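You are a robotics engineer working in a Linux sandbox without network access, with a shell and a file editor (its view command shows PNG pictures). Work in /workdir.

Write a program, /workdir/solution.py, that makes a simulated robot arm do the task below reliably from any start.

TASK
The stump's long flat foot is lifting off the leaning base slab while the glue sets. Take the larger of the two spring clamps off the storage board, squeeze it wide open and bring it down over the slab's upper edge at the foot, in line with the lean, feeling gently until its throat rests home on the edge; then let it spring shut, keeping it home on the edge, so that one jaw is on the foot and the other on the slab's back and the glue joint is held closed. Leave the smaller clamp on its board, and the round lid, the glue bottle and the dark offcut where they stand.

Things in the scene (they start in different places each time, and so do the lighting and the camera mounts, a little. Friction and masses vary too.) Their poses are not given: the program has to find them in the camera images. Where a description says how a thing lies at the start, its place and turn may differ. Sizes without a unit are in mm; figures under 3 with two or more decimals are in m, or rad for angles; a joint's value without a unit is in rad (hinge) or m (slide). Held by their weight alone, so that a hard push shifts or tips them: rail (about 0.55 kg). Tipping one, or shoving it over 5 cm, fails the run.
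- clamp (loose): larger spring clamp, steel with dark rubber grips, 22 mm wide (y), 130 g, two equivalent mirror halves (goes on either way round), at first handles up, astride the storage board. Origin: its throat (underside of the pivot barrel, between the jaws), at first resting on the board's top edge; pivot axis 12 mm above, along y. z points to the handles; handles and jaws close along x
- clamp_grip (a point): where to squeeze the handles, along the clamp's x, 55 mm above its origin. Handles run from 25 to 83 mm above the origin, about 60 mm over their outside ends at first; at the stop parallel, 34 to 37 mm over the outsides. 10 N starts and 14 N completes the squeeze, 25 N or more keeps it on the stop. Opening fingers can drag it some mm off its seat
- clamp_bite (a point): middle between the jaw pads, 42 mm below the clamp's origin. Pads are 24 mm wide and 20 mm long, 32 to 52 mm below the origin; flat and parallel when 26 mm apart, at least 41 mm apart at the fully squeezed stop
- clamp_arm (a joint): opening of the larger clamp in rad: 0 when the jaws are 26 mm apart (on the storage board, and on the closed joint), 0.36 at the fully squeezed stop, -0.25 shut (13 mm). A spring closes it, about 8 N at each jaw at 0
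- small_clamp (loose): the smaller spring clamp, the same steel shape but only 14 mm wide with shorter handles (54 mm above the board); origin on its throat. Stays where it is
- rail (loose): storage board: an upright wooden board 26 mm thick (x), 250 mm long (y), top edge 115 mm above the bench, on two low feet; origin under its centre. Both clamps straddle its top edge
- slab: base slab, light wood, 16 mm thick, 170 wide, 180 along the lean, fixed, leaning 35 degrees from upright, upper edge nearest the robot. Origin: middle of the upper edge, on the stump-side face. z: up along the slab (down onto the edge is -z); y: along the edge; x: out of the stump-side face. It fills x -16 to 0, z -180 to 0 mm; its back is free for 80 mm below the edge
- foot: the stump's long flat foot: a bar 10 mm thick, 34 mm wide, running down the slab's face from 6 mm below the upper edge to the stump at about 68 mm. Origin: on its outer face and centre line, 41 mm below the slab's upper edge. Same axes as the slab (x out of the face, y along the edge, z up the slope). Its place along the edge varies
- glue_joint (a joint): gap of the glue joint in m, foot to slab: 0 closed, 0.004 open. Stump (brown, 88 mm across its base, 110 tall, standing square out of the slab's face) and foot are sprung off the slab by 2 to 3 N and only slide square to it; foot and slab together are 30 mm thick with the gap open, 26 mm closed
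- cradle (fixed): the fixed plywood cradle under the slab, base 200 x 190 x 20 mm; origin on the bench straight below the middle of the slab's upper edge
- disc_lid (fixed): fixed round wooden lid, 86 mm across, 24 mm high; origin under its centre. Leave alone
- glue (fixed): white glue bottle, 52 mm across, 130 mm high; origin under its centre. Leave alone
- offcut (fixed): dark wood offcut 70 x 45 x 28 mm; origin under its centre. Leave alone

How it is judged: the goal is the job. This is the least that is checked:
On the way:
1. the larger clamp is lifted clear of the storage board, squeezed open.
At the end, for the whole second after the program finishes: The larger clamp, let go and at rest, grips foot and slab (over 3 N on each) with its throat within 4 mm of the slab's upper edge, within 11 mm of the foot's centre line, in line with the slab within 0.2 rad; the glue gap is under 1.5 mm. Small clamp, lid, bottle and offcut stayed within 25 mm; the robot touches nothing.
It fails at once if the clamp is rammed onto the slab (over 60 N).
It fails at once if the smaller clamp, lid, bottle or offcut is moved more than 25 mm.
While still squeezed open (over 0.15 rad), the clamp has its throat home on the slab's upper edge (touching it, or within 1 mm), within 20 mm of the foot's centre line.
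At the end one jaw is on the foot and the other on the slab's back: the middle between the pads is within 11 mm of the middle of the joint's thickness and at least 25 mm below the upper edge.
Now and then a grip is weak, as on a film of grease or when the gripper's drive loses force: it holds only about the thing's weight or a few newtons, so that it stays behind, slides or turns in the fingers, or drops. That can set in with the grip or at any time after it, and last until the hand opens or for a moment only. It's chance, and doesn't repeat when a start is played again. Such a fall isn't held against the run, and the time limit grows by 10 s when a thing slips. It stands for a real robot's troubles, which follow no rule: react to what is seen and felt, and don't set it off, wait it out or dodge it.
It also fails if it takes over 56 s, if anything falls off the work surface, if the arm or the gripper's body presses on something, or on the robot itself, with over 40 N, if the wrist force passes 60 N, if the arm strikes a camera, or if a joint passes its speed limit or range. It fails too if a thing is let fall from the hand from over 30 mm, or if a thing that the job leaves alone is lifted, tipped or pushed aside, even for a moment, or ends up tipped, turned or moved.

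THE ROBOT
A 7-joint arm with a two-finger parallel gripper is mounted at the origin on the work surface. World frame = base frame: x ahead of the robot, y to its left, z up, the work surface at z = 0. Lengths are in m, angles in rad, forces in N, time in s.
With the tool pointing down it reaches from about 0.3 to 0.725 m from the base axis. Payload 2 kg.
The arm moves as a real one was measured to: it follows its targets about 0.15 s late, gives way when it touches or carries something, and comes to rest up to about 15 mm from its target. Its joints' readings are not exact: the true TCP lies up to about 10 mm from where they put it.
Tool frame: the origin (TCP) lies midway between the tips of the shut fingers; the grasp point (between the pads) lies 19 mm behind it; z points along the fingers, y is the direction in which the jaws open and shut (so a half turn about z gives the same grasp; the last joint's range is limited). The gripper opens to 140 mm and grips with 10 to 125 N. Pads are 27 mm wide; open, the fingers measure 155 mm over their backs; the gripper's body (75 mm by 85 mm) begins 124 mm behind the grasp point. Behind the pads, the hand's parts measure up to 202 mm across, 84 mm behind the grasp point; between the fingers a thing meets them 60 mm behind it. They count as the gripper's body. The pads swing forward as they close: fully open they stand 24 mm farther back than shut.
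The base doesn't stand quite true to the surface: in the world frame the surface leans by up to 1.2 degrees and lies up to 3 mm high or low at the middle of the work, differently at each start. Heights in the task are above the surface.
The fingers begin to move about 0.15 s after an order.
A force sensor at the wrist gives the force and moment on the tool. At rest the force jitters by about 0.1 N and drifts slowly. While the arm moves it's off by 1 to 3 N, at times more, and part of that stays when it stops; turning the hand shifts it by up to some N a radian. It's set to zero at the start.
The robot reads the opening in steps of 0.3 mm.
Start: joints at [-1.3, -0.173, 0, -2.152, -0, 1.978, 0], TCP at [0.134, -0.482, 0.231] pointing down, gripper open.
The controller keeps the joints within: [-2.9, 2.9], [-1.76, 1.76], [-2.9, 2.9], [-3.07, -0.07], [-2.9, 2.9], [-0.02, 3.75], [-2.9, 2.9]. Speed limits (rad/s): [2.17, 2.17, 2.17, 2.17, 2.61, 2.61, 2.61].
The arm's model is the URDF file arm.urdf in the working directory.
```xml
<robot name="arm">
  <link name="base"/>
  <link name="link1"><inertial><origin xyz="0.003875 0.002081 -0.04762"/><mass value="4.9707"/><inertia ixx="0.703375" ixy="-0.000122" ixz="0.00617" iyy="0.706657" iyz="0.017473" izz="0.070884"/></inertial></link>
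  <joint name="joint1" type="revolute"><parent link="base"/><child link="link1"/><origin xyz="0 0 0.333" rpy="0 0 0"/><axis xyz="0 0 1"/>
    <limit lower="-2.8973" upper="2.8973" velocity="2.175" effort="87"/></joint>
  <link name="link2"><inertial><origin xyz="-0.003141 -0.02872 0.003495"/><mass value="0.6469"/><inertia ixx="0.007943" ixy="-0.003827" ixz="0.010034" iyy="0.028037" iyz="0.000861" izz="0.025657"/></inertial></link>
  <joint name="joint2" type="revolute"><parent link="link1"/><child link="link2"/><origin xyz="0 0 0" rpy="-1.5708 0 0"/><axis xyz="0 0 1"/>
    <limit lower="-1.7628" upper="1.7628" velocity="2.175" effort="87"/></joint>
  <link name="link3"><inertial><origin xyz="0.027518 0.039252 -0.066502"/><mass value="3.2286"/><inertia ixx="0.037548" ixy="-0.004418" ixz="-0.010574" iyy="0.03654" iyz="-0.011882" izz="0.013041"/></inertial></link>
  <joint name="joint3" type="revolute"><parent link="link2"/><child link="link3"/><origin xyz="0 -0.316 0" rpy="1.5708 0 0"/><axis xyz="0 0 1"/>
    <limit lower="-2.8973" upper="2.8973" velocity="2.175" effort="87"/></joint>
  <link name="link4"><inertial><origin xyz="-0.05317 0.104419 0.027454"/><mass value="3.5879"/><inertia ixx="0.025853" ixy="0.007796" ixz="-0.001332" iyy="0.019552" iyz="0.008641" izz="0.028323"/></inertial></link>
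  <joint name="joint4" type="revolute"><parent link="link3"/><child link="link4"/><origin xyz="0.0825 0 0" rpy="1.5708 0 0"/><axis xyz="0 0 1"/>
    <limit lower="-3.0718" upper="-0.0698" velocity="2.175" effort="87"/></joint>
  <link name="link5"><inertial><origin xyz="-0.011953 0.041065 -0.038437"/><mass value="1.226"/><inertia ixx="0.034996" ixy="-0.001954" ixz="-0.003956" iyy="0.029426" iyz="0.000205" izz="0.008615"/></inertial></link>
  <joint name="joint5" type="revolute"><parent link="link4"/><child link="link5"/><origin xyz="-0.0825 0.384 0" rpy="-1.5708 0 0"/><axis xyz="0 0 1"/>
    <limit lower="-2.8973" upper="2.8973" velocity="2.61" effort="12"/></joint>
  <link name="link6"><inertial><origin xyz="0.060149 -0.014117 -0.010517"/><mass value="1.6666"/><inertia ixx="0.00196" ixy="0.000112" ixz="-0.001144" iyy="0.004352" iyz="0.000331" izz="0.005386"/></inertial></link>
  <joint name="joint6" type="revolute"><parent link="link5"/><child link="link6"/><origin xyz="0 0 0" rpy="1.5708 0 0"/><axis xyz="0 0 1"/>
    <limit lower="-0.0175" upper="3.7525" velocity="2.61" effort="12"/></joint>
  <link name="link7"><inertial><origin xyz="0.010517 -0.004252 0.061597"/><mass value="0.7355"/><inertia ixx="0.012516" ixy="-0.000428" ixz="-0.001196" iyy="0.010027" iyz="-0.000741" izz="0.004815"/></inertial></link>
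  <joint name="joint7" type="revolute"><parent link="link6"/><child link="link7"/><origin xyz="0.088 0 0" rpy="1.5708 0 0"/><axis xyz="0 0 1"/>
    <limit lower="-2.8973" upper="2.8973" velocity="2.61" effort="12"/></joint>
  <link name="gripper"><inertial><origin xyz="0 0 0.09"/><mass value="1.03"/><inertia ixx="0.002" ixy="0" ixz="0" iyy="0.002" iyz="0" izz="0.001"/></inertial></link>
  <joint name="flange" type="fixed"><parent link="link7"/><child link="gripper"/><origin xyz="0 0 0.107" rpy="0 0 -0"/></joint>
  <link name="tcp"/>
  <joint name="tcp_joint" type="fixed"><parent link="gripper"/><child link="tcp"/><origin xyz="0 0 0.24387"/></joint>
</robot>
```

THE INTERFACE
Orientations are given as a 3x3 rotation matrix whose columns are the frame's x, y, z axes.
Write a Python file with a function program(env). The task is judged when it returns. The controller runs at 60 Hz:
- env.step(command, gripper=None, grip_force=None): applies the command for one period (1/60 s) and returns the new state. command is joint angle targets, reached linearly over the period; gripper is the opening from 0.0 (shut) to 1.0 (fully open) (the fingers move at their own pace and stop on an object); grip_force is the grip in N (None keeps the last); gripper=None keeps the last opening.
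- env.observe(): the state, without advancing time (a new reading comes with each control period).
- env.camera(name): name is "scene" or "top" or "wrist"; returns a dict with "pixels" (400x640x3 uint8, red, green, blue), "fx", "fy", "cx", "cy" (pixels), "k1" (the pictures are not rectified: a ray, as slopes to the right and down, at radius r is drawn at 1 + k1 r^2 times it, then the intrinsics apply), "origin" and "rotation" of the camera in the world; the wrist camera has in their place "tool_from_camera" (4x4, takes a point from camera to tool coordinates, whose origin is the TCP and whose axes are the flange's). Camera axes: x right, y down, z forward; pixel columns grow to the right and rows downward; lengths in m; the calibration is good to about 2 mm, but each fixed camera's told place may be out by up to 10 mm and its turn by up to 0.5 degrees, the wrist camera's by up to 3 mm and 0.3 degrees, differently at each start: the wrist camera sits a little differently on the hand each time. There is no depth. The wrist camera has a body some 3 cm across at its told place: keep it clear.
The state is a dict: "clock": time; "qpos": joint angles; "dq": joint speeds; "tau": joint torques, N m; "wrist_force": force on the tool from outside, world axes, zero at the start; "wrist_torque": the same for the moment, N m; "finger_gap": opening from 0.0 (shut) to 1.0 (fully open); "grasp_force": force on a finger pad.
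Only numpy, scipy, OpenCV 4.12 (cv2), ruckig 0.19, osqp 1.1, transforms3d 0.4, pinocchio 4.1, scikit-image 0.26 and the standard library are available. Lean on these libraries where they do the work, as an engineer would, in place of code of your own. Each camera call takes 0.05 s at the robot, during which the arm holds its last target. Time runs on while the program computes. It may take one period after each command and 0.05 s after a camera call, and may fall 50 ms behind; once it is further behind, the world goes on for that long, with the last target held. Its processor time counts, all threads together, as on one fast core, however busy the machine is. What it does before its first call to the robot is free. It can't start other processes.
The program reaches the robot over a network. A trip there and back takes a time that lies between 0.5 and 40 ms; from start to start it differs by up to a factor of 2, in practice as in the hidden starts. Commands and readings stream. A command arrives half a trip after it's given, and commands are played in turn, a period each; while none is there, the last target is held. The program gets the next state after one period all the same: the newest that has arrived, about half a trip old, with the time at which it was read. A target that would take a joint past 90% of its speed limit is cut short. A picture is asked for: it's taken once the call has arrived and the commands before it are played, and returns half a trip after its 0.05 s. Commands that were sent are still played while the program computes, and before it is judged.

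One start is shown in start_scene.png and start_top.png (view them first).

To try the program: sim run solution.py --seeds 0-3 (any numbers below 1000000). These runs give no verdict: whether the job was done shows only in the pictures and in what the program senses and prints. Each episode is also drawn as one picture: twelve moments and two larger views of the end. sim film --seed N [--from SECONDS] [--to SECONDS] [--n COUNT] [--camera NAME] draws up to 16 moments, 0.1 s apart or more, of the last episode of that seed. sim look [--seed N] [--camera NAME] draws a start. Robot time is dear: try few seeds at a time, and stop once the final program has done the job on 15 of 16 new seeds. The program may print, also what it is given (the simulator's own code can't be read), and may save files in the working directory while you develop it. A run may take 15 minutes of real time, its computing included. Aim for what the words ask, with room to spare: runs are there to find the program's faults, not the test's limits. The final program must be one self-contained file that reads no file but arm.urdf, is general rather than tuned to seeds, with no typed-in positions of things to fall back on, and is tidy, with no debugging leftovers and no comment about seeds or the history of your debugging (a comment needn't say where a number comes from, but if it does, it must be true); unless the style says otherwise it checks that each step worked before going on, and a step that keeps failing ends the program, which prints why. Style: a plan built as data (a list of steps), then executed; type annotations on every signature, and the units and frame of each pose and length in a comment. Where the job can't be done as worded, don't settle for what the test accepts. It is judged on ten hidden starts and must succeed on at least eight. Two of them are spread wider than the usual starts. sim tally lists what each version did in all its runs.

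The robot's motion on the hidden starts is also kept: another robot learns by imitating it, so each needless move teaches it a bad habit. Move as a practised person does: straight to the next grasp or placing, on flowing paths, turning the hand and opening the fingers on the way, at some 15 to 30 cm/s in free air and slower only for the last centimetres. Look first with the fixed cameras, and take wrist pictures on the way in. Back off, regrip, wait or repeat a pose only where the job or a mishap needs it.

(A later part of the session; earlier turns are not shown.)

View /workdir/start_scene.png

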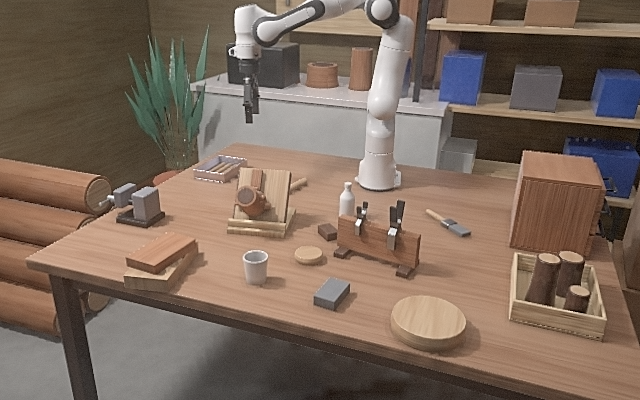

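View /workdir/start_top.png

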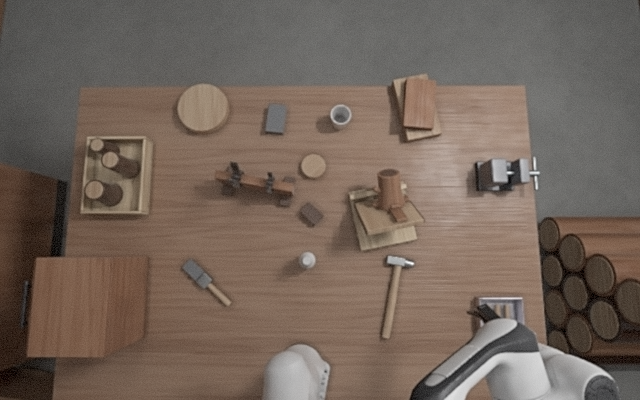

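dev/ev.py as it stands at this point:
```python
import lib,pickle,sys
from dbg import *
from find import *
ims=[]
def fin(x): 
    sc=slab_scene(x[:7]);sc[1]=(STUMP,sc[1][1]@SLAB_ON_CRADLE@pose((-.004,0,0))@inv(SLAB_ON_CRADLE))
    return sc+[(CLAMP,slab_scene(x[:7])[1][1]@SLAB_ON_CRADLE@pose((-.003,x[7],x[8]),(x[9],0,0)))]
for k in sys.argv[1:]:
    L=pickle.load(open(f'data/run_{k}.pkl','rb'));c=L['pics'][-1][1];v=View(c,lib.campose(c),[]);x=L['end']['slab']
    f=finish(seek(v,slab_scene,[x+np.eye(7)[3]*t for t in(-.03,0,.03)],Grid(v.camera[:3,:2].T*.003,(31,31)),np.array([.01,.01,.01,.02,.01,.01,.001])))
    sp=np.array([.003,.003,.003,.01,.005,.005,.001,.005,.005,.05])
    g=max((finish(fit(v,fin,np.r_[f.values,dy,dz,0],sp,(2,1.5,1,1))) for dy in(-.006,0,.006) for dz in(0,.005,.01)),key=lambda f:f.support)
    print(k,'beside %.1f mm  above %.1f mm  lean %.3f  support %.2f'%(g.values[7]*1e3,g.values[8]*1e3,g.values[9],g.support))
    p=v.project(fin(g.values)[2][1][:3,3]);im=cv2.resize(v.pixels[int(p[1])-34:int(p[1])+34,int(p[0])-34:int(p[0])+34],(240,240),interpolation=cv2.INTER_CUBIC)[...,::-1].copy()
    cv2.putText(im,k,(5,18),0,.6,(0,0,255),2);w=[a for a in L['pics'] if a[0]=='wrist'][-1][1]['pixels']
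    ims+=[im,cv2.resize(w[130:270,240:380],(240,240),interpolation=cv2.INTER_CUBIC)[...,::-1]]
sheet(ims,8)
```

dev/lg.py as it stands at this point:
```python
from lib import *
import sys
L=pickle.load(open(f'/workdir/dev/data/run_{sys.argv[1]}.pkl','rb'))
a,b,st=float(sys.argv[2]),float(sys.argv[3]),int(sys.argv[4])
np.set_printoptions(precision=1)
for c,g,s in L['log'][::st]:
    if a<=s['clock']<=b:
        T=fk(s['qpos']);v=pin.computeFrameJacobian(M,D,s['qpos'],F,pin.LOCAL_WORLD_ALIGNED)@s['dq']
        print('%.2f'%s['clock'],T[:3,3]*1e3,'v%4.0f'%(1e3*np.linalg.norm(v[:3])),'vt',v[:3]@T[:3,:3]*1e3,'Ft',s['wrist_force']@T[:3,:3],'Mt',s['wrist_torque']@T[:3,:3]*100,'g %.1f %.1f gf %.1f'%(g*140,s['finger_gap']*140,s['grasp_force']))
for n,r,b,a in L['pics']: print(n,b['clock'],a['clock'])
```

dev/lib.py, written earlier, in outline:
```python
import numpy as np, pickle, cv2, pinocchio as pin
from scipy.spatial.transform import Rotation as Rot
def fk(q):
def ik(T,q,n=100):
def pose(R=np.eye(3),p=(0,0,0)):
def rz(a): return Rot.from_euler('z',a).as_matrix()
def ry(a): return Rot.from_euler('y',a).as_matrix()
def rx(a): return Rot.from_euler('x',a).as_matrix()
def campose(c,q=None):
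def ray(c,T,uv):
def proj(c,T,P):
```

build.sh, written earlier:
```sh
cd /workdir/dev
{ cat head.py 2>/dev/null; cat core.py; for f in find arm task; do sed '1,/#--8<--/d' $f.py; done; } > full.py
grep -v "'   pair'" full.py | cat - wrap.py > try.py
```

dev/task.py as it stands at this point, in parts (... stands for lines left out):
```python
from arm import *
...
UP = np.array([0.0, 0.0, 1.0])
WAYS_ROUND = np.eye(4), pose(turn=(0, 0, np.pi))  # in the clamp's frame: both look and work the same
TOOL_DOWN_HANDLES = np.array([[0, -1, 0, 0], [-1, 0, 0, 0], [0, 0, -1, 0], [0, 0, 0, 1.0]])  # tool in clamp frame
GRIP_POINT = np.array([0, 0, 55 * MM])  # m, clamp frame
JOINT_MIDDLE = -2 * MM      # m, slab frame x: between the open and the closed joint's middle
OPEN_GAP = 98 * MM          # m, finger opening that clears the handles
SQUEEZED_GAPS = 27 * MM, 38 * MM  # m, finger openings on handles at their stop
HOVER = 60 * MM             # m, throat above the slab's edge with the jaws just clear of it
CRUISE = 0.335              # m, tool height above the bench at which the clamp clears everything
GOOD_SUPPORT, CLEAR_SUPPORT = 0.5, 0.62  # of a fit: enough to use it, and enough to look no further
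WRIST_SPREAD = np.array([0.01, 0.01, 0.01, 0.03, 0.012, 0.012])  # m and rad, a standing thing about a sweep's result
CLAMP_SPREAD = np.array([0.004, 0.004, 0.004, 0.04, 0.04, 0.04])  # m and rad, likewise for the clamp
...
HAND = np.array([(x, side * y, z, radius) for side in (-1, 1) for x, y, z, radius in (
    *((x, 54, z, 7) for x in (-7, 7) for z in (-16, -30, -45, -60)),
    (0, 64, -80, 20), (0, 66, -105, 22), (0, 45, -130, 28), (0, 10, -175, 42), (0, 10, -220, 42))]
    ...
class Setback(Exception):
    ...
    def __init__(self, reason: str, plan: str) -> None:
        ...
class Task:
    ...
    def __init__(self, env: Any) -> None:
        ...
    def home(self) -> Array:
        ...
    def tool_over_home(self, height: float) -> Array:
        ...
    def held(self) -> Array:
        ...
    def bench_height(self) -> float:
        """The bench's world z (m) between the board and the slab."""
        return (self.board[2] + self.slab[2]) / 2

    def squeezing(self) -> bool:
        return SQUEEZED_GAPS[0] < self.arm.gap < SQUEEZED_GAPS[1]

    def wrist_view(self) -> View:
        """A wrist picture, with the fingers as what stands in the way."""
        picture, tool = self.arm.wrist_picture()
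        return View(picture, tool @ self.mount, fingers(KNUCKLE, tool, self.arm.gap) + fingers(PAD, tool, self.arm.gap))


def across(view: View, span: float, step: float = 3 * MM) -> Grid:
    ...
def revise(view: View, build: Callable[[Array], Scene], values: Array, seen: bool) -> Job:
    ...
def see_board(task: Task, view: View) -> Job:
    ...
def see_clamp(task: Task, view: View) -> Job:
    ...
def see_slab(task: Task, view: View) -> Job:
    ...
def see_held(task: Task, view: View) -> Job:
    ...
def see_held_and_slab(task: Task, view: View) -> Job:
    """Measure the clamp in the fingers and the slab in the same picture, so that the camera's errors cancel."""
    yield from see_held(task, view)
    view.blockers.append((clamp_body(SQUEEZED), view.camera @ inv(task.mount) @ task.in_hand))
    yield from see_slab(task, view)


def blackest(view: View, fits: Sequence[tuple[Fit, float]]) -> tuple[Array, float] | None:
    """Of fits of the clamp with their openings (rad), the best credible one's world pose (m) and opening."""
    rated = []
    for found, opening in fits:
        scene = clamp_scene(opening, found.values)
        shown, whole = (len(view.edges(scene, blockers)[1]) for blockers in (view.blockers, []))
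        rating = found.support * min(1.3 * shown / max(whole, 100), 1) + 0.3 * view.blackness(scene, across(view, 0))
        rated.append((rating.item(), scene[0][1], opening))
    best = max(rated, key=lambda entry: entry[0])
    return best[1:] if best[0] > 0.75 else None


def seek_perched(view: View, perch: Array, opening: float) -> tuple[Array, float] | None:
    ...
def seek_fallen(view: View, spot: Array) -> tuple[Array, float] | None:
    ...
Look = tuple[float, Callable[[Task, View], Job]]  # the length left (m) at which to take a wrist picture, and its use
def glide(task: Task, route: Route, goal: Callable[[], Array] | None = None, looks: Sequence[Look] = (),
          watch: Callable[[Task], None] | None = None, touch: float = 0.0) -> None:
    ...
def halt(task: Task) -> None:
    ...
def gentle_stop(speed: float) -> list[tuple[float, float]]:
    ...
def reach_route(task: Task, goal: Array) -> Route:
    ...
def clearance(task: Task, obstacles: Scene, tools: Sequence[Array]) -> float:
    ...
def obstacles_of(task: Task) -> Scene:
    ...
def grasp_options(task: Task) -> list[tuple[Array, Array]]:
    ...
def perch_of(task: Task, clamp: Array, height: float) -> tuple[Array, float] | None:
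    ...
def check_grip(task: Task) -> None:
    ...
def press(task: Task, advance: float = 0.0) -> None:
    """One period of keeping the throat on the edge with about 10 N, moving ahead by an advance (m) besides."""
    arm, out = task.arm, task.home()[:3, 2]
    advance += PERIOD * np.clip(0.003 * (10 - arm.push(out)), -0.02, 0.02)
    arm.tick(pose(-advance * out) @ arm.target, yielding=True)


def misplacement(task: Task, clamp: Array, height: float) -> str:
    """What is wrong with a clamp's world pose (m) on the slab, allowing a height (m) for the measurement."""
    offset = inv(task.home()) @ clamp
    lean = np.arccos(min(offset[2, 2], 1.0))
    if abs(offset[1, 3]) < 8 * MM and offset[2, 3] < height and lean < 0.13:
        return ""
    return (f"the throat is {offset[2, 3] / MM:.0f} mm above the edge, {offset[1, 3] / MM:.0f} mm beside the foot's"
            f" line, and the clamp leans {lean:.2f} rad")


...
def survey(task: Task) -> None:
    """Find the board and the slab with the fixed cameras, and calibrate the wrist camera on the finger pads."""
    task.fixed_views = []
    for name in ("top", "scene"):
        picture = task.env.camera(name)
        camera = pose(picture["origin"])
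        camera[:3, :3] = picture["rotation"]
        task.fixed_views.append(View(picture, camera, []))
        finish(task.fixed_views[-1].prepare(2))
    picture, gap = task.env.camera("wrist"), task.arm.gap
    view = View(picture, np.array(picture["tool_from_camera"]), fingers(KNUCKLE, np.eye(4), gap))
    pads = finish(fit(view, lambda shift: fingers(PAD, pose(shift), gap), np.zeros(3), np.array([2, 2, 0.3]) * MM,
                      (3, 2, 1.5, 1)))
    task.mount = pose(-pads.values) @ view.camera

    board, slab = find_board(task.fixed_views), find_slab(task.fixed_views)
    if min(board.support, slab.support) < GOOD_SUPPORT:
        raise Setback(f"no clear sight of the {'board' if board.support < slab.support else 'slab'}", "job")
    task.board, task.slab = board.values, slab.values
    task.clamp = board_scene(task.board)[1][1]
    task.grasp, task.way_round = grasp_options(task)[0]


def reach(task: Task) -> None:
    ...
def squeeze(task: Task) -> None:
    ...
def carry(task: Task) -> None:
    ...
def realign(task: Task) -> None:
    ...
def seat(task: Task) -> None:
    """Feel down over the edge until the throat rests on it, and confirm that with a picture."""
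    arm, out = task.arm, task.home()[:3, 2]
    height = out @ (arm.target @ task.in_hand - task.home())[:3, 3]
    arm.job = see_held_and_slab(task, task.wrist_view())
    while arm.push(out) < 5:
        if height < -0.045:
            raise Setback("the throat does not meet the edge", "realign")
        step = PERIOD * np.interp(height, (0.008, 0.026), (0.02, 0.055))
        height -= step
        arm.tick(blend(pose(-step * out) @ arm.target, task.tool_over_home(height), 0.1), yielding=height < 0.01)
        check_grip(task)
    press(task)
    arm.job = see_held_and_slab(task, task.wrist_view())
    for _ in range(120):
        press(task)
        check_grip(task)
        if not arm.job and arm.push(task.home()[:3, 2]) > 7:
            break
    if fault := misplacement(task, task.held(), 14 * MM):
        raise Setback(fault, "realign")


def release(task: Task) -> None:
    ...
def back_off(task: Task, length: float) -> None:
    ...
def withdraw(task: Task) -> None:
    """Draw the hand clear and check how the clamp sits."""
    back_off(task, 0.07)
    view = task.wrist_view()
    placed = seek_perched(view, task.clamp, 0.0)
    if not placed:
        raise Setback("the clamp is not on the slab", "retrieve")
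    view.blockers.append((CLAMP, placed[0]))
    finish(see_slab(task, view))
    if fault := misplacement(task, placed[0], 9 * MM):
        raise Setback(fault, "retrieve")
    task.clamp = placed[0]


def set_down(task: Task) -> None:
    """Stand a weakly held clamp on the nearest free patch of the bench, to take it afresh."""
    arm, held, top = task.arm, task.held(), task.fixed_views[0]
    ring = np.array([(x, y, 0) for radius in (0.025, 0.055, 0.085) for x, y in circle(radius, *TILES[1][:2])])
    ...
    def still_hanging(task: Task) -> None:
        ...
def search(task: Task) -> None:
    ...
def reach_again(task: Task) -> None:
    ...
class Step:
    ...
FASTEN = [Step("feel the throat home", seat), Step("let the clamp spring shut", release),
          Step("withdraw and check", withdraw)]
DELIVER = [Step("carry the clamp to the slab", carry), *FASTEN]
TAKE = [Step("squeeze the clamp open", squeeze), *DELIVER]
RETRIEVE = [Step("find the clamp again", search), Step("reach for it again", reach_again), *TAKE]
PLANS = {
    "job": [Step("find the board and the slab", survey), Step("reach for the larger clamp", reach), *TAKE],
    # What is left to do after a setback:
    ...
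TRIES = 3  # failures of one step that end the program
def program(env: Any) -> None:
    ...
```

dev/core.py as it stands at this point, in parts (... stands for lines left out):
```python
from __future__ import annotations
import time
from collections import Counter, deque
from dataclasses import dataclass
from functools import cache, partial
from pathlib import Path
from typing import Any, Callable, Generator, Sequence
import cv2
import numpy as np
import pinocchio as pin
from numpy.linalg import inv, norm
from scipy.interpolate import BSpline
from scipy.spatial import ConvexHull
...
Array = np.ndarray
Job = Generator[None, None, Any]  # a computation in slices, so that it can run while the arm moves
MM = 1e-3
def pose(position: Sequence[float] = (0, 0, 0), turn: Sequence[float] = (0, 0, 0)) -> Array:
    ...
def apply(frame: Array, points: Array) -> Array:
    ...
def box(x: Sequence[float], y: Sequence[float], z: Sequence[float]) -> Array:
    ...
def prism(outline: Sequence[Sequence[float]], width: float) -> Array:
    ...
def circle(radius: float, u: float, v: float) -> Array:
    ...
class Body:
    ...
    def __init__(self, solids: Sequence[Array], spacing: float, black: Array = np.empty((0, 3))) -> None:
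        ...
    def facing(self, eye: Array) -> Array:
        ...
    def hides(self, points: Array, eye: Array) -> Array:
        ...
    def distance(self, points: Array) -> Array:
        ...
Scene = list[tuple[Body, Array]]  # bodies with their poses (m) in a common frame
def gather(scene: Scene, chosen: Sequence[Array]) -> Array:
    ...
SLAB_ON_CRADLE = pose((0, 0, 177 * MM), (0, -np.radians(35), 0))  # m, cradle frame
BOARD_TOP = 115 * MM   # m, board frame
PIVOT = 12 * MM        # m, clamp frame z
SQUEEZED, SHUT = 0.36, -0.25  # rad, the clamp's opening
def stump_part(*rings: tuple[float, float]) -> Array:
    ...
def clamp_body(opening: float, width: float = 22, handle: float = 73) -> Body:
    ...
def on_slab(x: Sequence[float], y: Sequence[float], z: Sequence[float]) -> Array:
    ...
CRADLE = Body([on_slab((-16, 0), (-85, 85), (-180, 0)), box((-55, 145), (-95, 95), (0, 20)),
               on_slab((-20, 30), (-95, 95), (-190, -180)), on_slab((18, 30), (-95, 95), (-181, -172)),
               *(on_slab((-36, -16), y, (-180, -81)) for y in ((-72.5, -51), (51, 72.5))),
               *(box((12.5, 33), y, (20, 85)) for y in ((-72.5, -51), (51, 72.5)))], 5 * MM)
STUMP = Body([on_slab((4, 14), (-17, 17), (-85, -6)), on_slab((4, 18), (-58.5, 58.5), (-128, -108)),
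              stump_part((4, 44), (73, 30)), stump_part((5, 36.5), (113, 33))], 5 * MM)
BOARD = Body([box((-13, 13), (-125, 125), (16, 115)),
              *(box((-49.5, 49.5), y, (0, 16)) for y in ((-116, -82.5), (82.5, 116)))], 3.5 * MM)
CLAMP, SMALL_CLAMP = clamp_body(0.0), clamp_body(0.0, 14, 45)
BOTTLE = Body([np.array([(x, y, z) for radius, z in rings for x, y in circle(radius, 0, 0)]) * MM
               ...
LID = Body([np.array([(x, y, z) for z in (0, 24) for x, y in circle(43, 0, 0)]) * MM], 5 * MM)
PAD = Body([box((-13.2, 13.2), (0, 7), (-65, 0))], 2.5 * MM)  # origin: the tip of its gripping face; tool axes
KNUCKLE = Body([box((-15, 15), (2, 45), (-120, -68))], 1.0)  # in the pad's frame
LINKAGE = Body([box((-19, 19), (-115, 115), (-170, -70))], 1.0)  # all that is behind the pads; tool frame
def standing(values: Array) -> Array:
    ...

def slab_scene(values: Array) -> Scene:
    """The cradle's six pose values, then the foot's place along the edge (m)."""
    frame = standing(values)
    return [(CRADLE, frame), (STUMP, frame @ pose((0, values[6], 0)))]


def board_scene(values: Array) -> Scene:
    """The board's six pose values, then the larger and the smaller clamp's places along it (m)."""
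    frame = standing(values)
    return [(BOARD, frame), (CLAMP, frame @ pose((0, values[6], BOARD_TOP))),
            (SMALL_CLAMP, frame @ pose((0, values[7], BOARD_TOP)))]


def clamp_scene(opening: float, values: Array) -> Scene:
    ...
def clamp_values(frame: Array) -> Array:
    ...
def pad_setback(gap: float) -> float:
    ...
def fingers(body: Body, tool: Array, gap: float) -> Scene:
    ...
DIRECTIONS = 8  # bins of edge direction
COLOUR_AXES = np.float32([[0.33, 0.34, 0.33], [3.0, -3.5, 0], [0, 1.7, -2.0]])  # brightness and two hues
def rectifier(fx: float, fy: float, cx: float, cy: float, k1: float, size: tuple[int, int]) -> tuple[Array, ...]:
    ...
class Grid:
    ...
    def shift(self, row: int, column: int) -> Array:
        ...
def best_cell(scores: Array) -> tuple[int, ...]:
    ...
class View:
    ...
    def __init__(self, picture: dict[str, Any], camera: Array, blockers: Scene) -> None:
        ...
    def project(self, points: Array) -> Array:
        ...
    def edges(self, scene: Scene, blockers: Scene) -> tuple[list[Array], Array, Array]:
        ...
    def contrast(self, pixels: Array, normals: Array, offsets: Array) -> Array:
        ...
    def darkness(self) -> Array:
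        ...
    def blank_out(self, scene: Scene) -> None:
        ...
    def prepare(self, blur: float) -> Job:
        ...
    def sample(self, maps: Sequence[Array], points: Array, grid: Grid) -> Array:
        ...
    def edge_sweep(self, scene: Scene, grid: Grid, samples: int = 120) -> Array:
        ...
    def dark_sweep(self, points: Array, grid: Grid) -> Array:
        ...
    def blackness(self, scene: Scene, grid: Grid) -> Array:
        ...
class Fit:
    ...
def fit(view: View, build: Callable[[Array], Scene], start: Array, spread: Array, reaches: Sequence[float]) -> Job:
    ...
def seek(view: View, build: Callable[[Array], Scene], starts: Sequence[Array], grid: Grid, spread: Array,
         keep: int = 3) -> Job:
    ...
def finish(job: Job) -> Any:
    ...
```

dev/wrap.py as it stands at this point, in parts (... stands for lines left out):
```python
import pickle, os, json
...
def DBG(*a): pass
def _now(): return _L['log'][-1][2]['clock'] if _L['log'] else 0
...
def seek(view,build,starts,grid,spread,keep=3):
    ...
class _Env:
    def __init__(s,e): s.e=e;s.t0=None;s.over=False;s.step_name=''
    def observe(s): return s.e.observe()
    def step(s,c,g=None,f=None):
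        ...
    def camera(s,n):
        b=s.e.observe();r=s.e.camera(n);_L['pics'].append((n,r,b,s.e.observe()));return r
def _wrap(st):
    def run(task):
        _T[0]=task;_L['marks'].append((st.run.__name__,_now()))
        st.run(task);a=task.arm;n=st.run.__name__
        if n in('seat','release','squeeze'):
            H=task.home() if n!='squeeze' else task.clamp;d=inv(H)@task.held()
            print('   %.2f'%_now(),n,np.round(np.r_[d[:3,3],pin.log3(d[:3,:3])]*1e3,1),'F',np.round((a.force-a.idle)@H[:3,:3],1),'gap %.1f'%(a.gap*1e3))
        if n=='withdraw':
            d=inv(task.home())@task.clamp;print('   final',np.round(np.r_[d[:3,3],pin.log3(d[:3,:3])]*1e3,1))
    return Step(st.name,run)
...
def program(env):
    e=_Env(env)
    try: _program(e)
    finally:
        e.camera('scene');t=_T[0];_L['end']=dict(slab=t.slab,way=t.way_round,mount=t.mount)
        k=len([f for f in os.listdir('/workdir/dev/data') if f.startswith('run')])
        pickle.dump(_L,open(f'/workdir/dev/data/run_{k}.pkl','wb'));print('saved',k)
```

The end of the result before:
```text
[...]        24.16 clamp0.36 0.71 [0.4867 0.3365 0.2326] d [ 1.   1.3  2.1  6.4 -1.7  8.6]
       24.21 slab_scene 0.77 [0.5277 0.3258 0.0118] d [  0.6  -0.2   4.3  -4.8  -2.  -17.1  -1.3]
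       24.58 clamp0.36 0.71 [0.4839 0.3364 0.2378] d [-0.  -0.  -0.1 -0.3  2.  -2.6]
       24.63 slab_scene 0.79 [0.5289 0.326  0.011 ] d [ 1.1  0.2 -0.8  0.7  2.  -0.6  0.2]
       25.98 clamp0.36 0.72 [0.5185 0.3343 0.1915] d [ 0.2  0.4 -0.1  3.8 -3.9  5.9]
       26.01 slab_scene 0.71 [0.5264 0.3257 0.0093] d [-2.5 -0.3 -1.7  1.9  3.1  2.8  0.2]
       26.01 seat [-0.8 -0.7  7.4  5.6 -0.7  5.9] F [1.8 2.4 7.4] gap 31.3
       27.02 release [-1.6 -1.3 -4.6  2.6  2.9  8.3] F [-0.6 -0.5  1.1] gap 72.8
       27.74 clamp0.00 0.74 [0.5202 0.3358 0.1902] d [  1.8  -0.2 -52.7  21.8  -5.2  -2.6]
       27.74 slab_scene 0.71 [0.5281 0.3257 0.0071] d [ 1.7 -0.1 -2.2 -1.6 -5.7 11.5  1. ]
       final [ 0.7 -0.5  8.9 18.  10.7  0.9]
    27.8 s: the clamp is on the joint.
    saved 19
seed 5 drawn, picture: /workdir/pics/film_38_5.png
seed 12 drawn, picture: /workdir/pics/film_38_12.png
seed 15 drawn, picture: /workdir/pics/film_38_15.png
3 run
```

```bash
cd /workdir/dev; export OMP_NUM_THREADS=1 OPENBLAS_NUM_THREADS=1; python ev.py 9 10 11 12 17 18 19; python - <<'E'
import pickle
L=pickle.load(open('data/run_19.pkl','rb'))
for n,p,b,a in L['pics'][:3]: print(n,{k:v for k,v in p.items() if k!='pixels'})
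E
python lg.py 19 10.3 11.7 3 | cut -c1-170
```

View /workdir/dev/z.png

View /workdir/pics/film_38_15.png

```text
9 beside -0.1 mm  above 0.4 mm  lean -0.042  support 0.72
10 beside -3.2 mm  above 1.2 mm  lean 0.005  support 0.74
11 beside 2.1 mm  above 2.3 mm  lean -0.032  support 0.72
12 beside 2.3 mm  above 1.2 mm  lean -0.030  support 0.73
17 beside -1.8 mm  above 1.4 mm  lean -0.002  support 0.73
18 beside -4.2 mm  above 0.9 mm  lean 0.001  support 0.74
19 beside 2.9 mm  above 1.1 mm  lean -0.047  support 0.72
top {'fx': 371.761737481239, 'fy': 371.761737481239, 'cx': 311.7571726024154, 'cy': 199.70031193295034, 'k1': -0.011367204761756193, 'origin': array([ 0.40021174, -0.09115147,  1.27491481]), 'rotation': array([[-0.02348706, -0.99106526,  0.13129359],
       [-0.99923317,  0.0273876 ,  0.02798195],
       [-0.03132775, -0.13053569, -0.99094854]])}
scene {'fx': 520.1400070635008, 'fy': 520.1400070635008, 'cx': 317.3953247643658, 'cy': 202.79331946075044, 'k1': 0.059264897295846074, 'origin': array([1.8861863 , 0.39801567, 0.76423516]), 'rotation': array([[-0.31269881,  0.38304076, -0.86919459],
       [ 0.94976402,  0.13856647, -0.2806201 ],
       [ 0.01295229, -0.91327932, -0.4071279 ]])}
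wrist {'fx': 287.7072034073046, 'fy': 287.7072034073046, 'cx': 321.49475278763595, 'cy': 196.91017409620824, 'k1': -0.030971933265933206, 'tool_from_camera': array([[ 8.02276218e-04,  9.77322829e-01,  2.11753265e-01,
        -7.06773857e-02],
       [-9.99999674e-01,  8.02337004e-04,  8.56359270e-05,
        -1.06866026e-02],
       [-8.62035335e-05, -2.11753264e-01,  9.77323154e-01,
        -2.23961681e-01],
       [ 0.00000000e+00,  0.00000000e+00,  0.00000000e+00,
         1.00000000e+00]])}
10.32 [499.1 339.2 219.6] v   1 vt [ 0.8 -0.2 -0.1] Ft [-3.2 -2.8 -7.9] Mt [ 214.4 -118.4   -6.3] g 0.0 31.6 gf 53.2
10.38 [499.1 339.2 219.6] v   1 vt [ 0.4 -0.8 -0.1] Ft [-3.4 -2.7 -7.9] Mt [ 216.9 -117.8   -7.6] g 0.0 31.6 gf 53.2
10.43 [499.1 339.2 219.6] v   0 vt [ 0.3  0.  -0.4] Ft [-3.3 -2.7 -7.5] Mt [ 218.5 -116.4   -6.7] g 0.0 31.6 gf 53.2
10.47 [499.1 339.2 219.6] v   1 vt [ 0.1  0.5 -0.4] Ft [-3.3 -2.8 -7.7] Mt [ 216.2 -117.2   -7.1] g 32.3 31.6 gf 53.2
10.53 [499.1 339.2 219.6] v   1 vt [-0.4 -0.5  0.4] Ft [-3.2 -2.7 -7.8] Mt [ 216.7 -117.5   -6.5] g 34.4 31.6 gf 53.2
10.57 [499.1 339.2 219.6] v   0 vt [ 0.3 -0.4  0.1] Ft [-3.4 -2.6 -7.8] Mt [ 215.  -117.9   -5.8] g 36.5 31.6 gf 53.2
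10.62 [499.1 339.2 219.6] v   8 vt [7.  2.8 2.4] Ft [-2.5 -2.1 -3. ] Mt [172.8 -69.2  -4.2] g 38.6 32.1 gf 45.0
10.68 [499.3 339.2 219.3] v   9 vt [-1.4 -3.2  8. ] Ft [-0.7 -0.7 -2. ] Mt [131.   -8.7  -8.1] g 40.7 33.9 gf 11.2
10.72 [499.2 339.2 218.7] v  12 vt [-0.3 -7.2  9.7] Ft [-0.7 -1.1 -3.3] Mt [141.  -16.2  -6.8] g 42.8 36.0 gf 8.9
10.78 [499.4 339.3 218.3] v  12 vt [ 6.  -0.3 10.5] Ft [-1.1 -1.5 -4.3] Mt [155.4 -25.6  -6.9] g 44.9 38.1 gf 8.6
10.82 [499.7 339.6 217.8] v  13 vt [ 7.9 -2.4  9.8] Ft [-1.5 -2.3 -6.6] Mt [189.7 -43.4  -7.5] g 47.0 40.2 gf 8.7
10.88 [499.9 339.9 217.4] v  11 vt [ 2.6 -3.5 10.3] Ft [-1.7 -2.5 -6.6] Mt [196.8 -48.2  -6.6] g 49.1 42.3 gf 8.5
10.93 [500.1 339.9 216.9] v  11 vt [ 0.7 -1.3 11.3] Ft [-1.9 -2.4 -6.5] Mt [198.3 -48.4  -7.2] g 51.2 44.4 gf 8.3
10.97 [500.4 340.  216.4] v  12 vt [ 0.1 -3.  11.1] Ft [-1.7 -3.4 -6.7] Mt [208.7 -46.1  -7.8] g 53.3 46.5 gf 8.1
11.03 [500.6 340.  215.9] v  14 vt [ 2.3  8.1 11.5] Ft [-1.1 -2.4 -6.1] Mt [162.4 -38.5  -8.7] g 55.4 48.5 gf 7.1
11.07 [501.5 339.9 215.7] v  19 vt [-0.1 13.5 13.6] Ft [-1.  -1.9 -6.2] Mt [154.6 -36.7  -6. ] g 57.5 50.6 gf 7.1
11.12 [502.4 339.9 215.6] v  21 vt [ 4.8 17.1 11.4] Ft [-1.1 -1.5 -5.9] Mt [147.2 -23.8  -4.6] g 59.6 52.7 gf 4.7
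11.18 [503.2 339.8 215.1] v  21 vt [ 2.9  4.9 20.1] Ft [-1.3 -1.1 -6.1] Mt [153.6 -22.4  -6. ] g 61.7 54.8 gf 4.8
11.22 [504.  339.9 214.5] v  20 vt [ 3.5  4.1 18.8] Ft [-1.  -1.  -5.9] Mt [155.8 -21.9  -4.9] g 63.8 56.9 gf 4.1
11.28 [504.7 339.9 213.6] v  33 vt [-7.  -2.6 32.5] Ft [ 0.1 -0.2 -2. ] Mt [131.9  -2.7  -5.9] g 85.0 59.0 gf 0.3
11.32 [505.7 339.3 211.9] v  48 vt [-11.   -3.2  46.2] Ft [-0.8 -0.6 -1.2] Mt [122.4  -6.4  -7.4] g 85.0 61.1 gf 0.2
11.38 [506.4 338.8 210.2] v  34 vt [-23.3 -12.   21.7] Ft [-1.8 -0.1  2.3] Mt [112.2  -9.5  -8.5] g 85.0 63.2 gf 0.0
11.43 [506.3 338.9 210. ] v  18 vt [ 11.9   1.3 -13.1] Ft [-0.3  0.1 -0.5] Mt [108.2  -0.5  -7.1] g 85.0 66.0 gf 0.0
11.47 [506.1 339.2 210.2] v   3 vt [-0.8 -3.1  1.2] Ft [-0.5  0.3 -1.1] Mt [110.3   1.3  -7.4] g 85.0 77.3 gf 0.0
11.53 [506.1 339.1 210.2] v   4 vt [ 3.2  0.8 -1.5] Ft [-1.4 -0.1 -0.2] Mt [112.  -13.3  -7.2] g 85.0 84.6 gf 0.0
11.57 [506.1 339.1 210.2] v   4 vt [-3.3  0.   1.3] Ft [-0.7 -0.1 -0.4] Mt [113.5  -4.3  -6.9] g 85.0 85.1 gf 0.0
11.62 [506.1 339.2 210.4] v  10 vt [ 4.   4.3 -7.8] Ft [-0.9 -0.1  0.1] Mt [116.2 -10.6  -8.2] g 85.0 85.1 gf 0.0
11.68 [505.9 339.7 211.3] v  35 vt [ 15.6   8.  -30.3] Ft [-1.6 -0.4  0.2] Mt [110.4  -9.9  -8.4] g 85.0 85.1 gf 0.0
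top 0.0 0.0583
scene 0.0583 0.1083
wrist 0.1083 0.1667
wrist 2.4417 2.5
wrist 3.1333 3.2
wrist 7.65 7.7083
wrist 8.1917 8.25
wrist 8.8833 8.95
wrist 10.2333 10.2917
wrist 12.175 12.2333
wrist 13.4083 13.4667
wrist 13.6583 13.725
wrist 16.225 16.2833
wrist 16.6167 16.675
wrist 18.0583 18.125
wrist 19.9917 20.0583
wrist 21.2 21.2583
wrist 21.4 21.4583
wrist 24.0083 24.075
wrist 24.425 24.4833
wrist 25.8167 25.875
wrist 27.7417 27.8
scene 27.9083 27.9667
```

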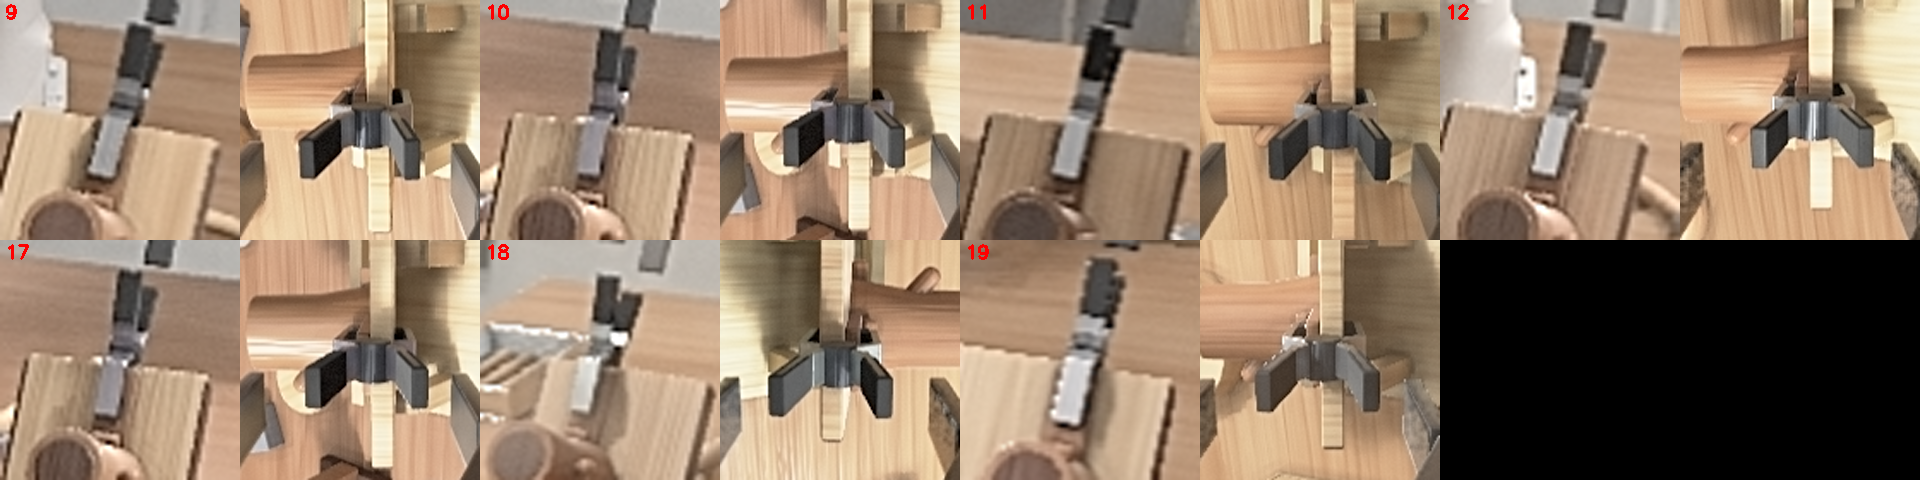

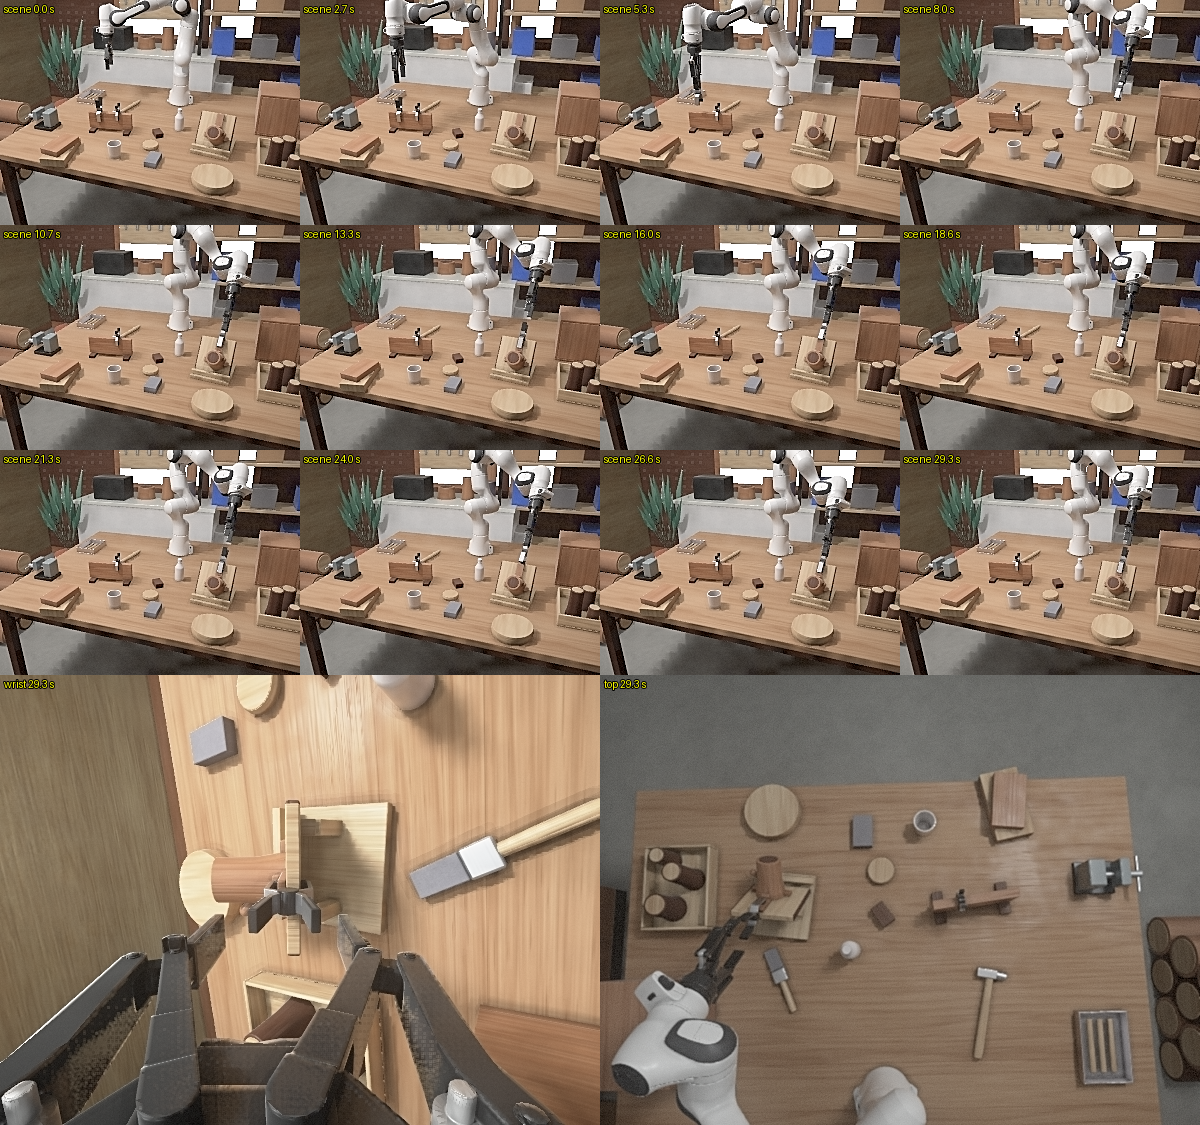

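```bash
cd /workdir/dev; export OMP_NUM_THREADS=1 OPENBLAS_NUM_THREADS=1; python - <<'E'
def rep(a,b):
    global s
    assert s.count(a)>=1,a
    s=s.replace(a,b)
s=open('task.py').read()
rep('''    def wrist_view(self) -> View:''','''    def fixed_view(self, name: str) -> View:
        """A picture from one of the fixed cameras."""
        picture = self.env.camera(name)
        camera = pose(picture["origin"])
        camera[:3, :3] = picture["rotation"]
        return View(picture, camera, [])

    def wrist_view(self) -> View:''')
rep('''    task.fixed_views = []
    for name in ("top", "scene"):
        picture = task.env.camera(name)
        camera = pose(picture["origin"])
        camera[:3, :3] = picture["rotation"]
        task.fixed_views.append(View(picture, camera, []))
        finish(task.fixed_views[-1].prepare(2))
''','''    task.fixed_views = []
    for name in ("top", "scene"):
        task.fixed_views.append(task.fixed_view(name))
        finish(task.fixed_views[-1].prepare(2))
''')
rep('''def blackest(''','''def throat_height(task: Task) -> Fit:
    """The values of clamped_scene from the scene camera, which faces the slab and so sees the throat's height best."""
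    view = task.fixed_view("scene")
    slab = finish(revise(view, slab_scene, task.slab, False))
    spread = np.array([3, 3, 3, 10, 5, 5, 1, 5, 5, 50]) * 1e-3  # m and rad
    fits = [finish(fit(view, clamped_scene, np.r_[slab.values, beside, above, 0], spread, (2, 1.5, 1, 1)))
            for beside in (-0.005, 0.005) for above in (0, 0.005, 0.01)]
    return max(fits, key=lambda found: found.support)


def blackest(''')
rep('''def misplacement(task: Task, clamp: Array, height: float) -> str:
    """What is wrong with a clamp's world pose (m) on the slab, allowing a height (m) for the measurement."""''',
'''def misplacement(task: Task, clamp: Array) -> str:
    """What is wrong with a clamp's world pose (m) on the slab; the wrist camera sees its height only roughly."""''')
rep("offset[2, 3] < height and","abs(offset[2, 3]) < 18 * MM and")
rep("misplacement(task, task.held(), 14 * MM)","misplacement(task, task.held())")
rep('''    if fault := misplacement(task, placed[0], 9 * MM):
        raise Setback(fault, "retrieve")
    task.clamp = placed[0]
''','''    task.clamp = placed[0]
    if fault := misplacement(task, task.clamp):
        raise Setback(fault, "retrieve")
    front = see_from_front(task)
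    if front.support > CLEAR_SUPPORT and front.values[8] > 3.7 * MM:
        raise Setback(f"the throat ended {front.values[8] / MM:.0f} mm above the edge", "retrieve")
''')
rep("def throat_height","def see_from_front")
open('task.py','w').write(s)
s=open('core.py').read()
rep('''def board_scene(''','''def clamped_scene(values: Array) -> Scene:
    """The values of slab_scene, then the clamp's place beside the foot and above the edge (m) and its lean (rad)."""
    cradle, (_, stump) = slab_scene(values)
    edge = stump @ SLAB_ON_CRADLE
    return [cradle, (STUMP, edge @ pose((-4 * MM, 0, 0)) @ inv(SLAB_ON_CRADLE)),
            (CLAMP, edge @ pose((-3 * MM, *values[7:9]), (values[9], 0, 0)))]


def board_scene(''')
open('core.py','w').write(s)
s=open('wrap.py').read()
rep("def _wrap(st):","""_front=see_from_front
def see_from_front(task):
    f=_front(task);print('   front',np.round(f.values[7:]*1e3,1),'%.2f'%f.support);return f
def _wrap(st):""")
rep("""        st.run(task);a""","""        if st.run is release and _CFG.get('high') and sum(m[0]=='release' for m in _L['marks'])==1:
            g=task.arm.tool@pose((0,0,-_CFG['high']*MM))
            for _ in range(60): task.arm.tick(blend(task.arm.target,g,.1))
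            global press
            p=press;press=lambda t,a=0:t.arm.tick(t.arm.target@pose((0,0,a*.8)));st.run(task);press=p;return
        st.run(task);a""")
open('wrap.py','w').write(s)
E
cat > tfr.py <<'E'
import lib,pickle,sys,types
from task import *
for k in sys.argv[1:]:
    L=pickle.load(open(f'data/run_{k}.pkl','rb'));c=L['pics'][-1][1]
    t=types.SimpleNamespace(slab=L['end']['slab'],fixed_view=lambda n:View(c,lib.campose(c),[]));t0=time.process_time()
    f=see_from_front(t);print(k,f.values[7:]*1e3,f.support,time.process_time()-t0)
E
python tfr.py 9 10 11 12 17 18 19; echo '{"high":6,"v":0}' > cfg.json; sh build.sh; cd ..; sim run dev/try.py --seeds 15
```

```text
9 [ -0.333    0.5419 -40.6123] 0.7269969385713141 0.15162907800000003
10 [-2.6655  1.4574  6.5136] 0.7408636889118533 0.15479122999999995
11 [  2.1892   2.5264 -30.3643] 0.7233026956891604 0.14520462600000006
12 [  2.3855   1.2005 -26.6784] 0.7396693438435659 0.1518564979999999
17 [-1.0847  1.0715 -6.7848] 0.7359208829136297 0.14952076799999992
18 [-3.4203  1.1476  0.7025] 0.7385724369643604 0.14925678799999997
19 [  1.8725   1.3267 -49.801 ] 0.7237485333889287 0.14002179399999992
seed 15: ran (22.62 s, 1.05 s of it while the program computed)
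  peaks (forces smoothed over 0.04 s; joint_speed as a share of its limit): {'wrist_N': 7.37, 'joint_speed': 0.39}
  printed:
       4.54 squeeze [ 0.7  0.   0.  -0.2 -2.6  1. ] F [ 0.1  0.  -0.6] gap 31.6
       10.53 seat [ 0.3  0.3  5.2 -1.9  0.2  3.3] F [1.6 2.2 7.1] gap 31.6
    13.3 s, withdraw and check: the throat is 20 mm above the edge, -1 mm beside the foot's line, and the clamp leans 0.01 rad
       16.18 squeeze [ 1.6 -0.   0.  -1.  -2.6 -1.1] F [ 1.  -0.2 -0.8] gap 31.3
       19.13 seat [-0.4 -0.9  5.   3.6 -2.9  9.9] F [1.8 2.1 7.6] gap 31.3
       20.15 release [-1.5 -1.6 -7.   0.9  1.3 12.4] F [-0.8 -0.4  1.5] gap 72.8
       front [ -0.7   0.7 -42.4] 0.74
       final [ 2.4  0.5 10.4 18.3  5.  -2. ]
    20.9 s: the clamp is on the joint.
    saved 20
seed 15 drawn, picture: /workdir/pics/film_39_15.png
1 run
```

```bash
cd /workdir/dev; echo '{"high":1.5,"v":0,"fault":{"step":"carry","after":1.4,"for":20,"gap":0,"force":10}}' > cfg.json; cd ..; sim run dev/try.py --seeds 4; cd dev; python lg.py 21 5 10 9 | cut -c1-170 | head -40
```

```text
seed 4: ran (23.22 s, 1.21 s of it while the program computed)
  peaks (forces smoothed over 0.04 s; joint_speed as a share of its limit): {'wrist_N': 8.62, 'joint_speed': 0.53}
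  printed:
       4.64 squeeze [ 1.1  0.   0.  -0.9 -2.4  1.8] F [ 0.1  0.3 -0.4] gap 31.8
       FAULT 6.0583
       10.77 seat [ -1.6  -1.3   4.6  -0.8  -6.2 -10.3] F [3.  1.7 7.4] gap 31.8
       front [  0.7   5.  -24.1] 0.70
    13.8 s, withdraw and check: the throat ended 5 mm above the edge
       16.96 squeeze [ 0.1 -0.  -0.  -1.3  0.4 -1.6] F [ 0.4 -0.4  0.5] gap 31.6
       19.76 seat [-0.4  0.5  6.7 -4.5 -3.   1.1] F [2.2 2.  7.9] gap 31.6
       20.77 release [-1.3  0.2 -5.6 -6.3  0.7  3.3] F [-0.4 -0.2  1.4] gap 73.1
       front [ -1.5   0.3 -33.3] 0.70
       final [ 0.5 -0.6  8.8  9.1 -0.5 -0.4]
    21.6 s: the clamp is on the joint.
    saved 21
seed 4 drawn, picture: /workdir/pics/film_40_4.png
1 run
5.08 [ 598.3 -412.6  182.6] v 203 vt [  17.6    1.1 -202.3] Ft [-2.4  0.3  3.4] Mt [10.2 -8.1  0.9] g 0.0 31.8 gf 52.1
5.22 [ 598.1 -412.6  220. ] v 272 vt [  -1.2    3.4 -272.2] Ft [-0.1 -1.3  2.8] Mt [12.7 -4.6  0.5] g 0.0 31.8 gf 52.1
5.38 [ 597.5 -410.8  256.9] v 208 vt [   2.     7.5 -207.9] Ft [-0.7  1.5 -0.3] Mt [ 8.6 -7.9  1.5] g 0.0 31.8 gf 52.1
5.53 [ 597.1 -405.2  281.6] v 148 vt [ -74.8   -1.8 -128.2] Ft [ 1.2 -0.2  1.7] Mt [ 7.8 10.1 -0. ] g 0.0 31.8 gf 52.1
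5.67 [ 596.4 -382.5  299.7] v 256 vt [-215.6    2.6 -137.3] Ft [ 2.4 -1.2  0. ] Mt [10.6  5.   3.4] g 0.0 31.8 gf 52.0
5.83 [ 592.7 -345.6  315.3] v 268 vt [-247.3   -1.3 -103.3] Ft [1.2 0.2 0.2] Mt [ 13.4 -20.6   1.9] g 0.0 31.8 gf 52.0
5.97 [ 585.8 -306.6  323.1] v 277 vt [-265.2  -32.2  -74.5] Ft [ 2.6 -1.2  1.8] Mt [ 12.1 -24.5   2.3] g 0.0 31.8 gf 52.0
6.12 [ 578.9 -264.3  327.8] v 293 vt [-267.7  -82.7  -84.2] Ft [0.3 0.5 2.4] Mt [ 19.  -39.7   2.1] g 0.0 31.8 gf 52.0
6.28 [ 571.3 -221.9  331.4] v 284 vt [-240.7 -122.4  -88. ] Ft [-0.3  0.8  1.9] Mt [ 28.3 -49.8   1.2] g 0.0 31.8 gf 52.0
6.42 [ 563.5 -180.2  333.8] v 284 vt [-205.2 -171.   -96.9] Ft [-0.5 -0.8  3.6] Mt [ 37.4 -59.9   2. ] g 0.0 31.8 gf 52.0
6.58 [ 555.9 -138.2  335.2] v 283 vt [-157.7 -211.3 -103.6] Ft [-0.5 -1.5  2. ] Mt [ 52.7 -67.1   2.7] g 0.0 31.8 gf 52.0
6.72 [548.5 -96.9 336.5] v 279 vt [ -94.4 -236.4 -113.1] Ft [-1.5 -2.3  0.1] Mt [ 66.5 -70.5  -0. ] g 0.0 31.8 gf 52.0
6.88 [541.4 -55.6 337.8] v 281 vt [ -31.4 -254.8 -114.6] Ft [ 0.7 -1.6  1.6] Mt [ 80.1 -69.7  -0.4] g 0.0 31.8 gf 52.0
7.03 [534.3 -14.1 338.5] v 279 vt [  33.2 -253.4 -110.9] Ft [ 1.7 -0.4  0.6] Mt [ 97.2 -65.5  -1.1] g 0.0 31.8 gf 52.1
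7.17 [527.4  27.  338.9] v 277 vt [  95.3 -239.1 -103.5] Ft [-0.   0.2  0.9] Mt [107.  -57.6  -1.6] g 0.0 31.8 gf 52.1
7.33 [520.6  68.3 338.9] v 279 vt [ 149.5 -216.9  -93.2] Ft [2.8 1.5 0.9] Mt [118.5 -47.5  -2.6] g 0.0 31.8 gf 52.1
7.47 [514.1 109.7 338.5] v 278 vt [ 191.9 -185.7  -78.5] Ft [ 1.7 -0.2 -0.4] Mt [125.4 -37.8  -3.9] g 0.0 31.8 gf 52.1
7.62 [507.7 150.9 337.7] v 280 vt [ 225.2 -152.   -65.7] Ft [1.8 0.8 0.2] Mt [123.  -26.5  -5.5] g 0.0 31.8 gf 52.1
7.78 [501.5 192.5 335.8] v 280 vt [ 247.2 -122.7  -45.6] Ft [-1.   1.9  1.6] Mt [132.2 -20.4  -5.5] g 0.0 31.8 gf 52.1
7.98 [494.8 248.  331.3] v 239 vt [223.4 -84.2  -9.2] Ft [ 4.5 -1.3  0.7] Mt [144.1  26.9  -7.4] g 0.0 31.8 gf 52.1
8.13 [493.1 275.4 325.3] v 156 vt [147.8 -42.5  27.2] Ft [ 0.3 -0.   1.4] Mt [132.8  -1.2  -6.1] g 0.0 31.8 gf 52.1
8.28 [494.1 297.7 316.5] v 163 vt [147.7 -49.5  49.3] Ft [1.9 1.2 0.6] Mt [133.1   3.7  -3.9] g 0.0 31.8 gf 52.1
8.49 [499.5 315.  301.9] v  85 vt [27.3 -7.  79.8] Ft [ 2.2 -0.4  0.7] Mt [130.4   7.8  -3.8] g 0.0 31.8 gf 52.1
8.64 [505.  316.6 293.3] v  59 vt [14.7 -2.3 57.6] Ft [0.2 0.6 2. ] Mt [129.4  -3.6  -4.1] g 0.0 31.8 gf 52.1
8.79 [509.1 317.9 285.4] v  65 vt [  5.5 -15.8  62.4] Ft [1.3 0.8 1. ] Mt [130.8   2.   -3.7] g 0.0 31.8 gf 52.1
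8.94 [512.7 317.4 276.4] v  60 vt [-2.7 -8.5 59.6] Ft [1.2 0.5 2.3] Mt [133.7  -3.8  -4.6] g 0.0 31.8 gf 52.1
9.16 [519.  316.6 266. ] v  56 vt [ 0.4 -1.2 55.6] Ft [1.  0.6 0.8] Mt [132.   -2.9  -4.7] g 0.0 31.8 gf 52.1
9.31 [522.  316.8 260.7] v  28 vt [ 4.2 -1.7 27.3] Ft [0.8 0.4 1.1] Mt [134.3  -3.2  -3.8] g 0.0 31.8 gf 52.1
9.46 [525.4 316.5 255.9] v  58 vt [-1.2 -3.8 58.1] Ft [0.5 1.  0.3] Mt [129.6  -2.9  -5.1] g 0.0 31.8 gf 52.1
9.61 [530.1 316.1 247.4] v  62 vt [ 1.6 -4.  61.6] Ft [0.2 0.6 2. ] Mt [133.6  -5.5  -4.2] g 0.0 31.8 gf 52.1
9.76 [535.  316.1 240.9] v  52 vt [ 3.8  4.6 51.5] Ft [0.6 0.4 0.8] Mt [131.9  -2.1  -4.9] g 0.0 31.8 gf 52.1
9.91 [539.8 315.7 234.3] v  57 vt [-1.7 -1.2 56.7] Ft [ 0.6 -0.   0.6] Mt [131.3  -3.6  -4.1] g 0.0 31.8 gf 52.1
top 0.0 0.0583
scene 0.0583 0.1083
wrist 0.1083 0.1667
wrist 2.525 2.5917
wrist 3.2083 3.275
wrist 7.8417 7.9
wrist 8.3833 8.4417
wrist 9.075 9.1417
```

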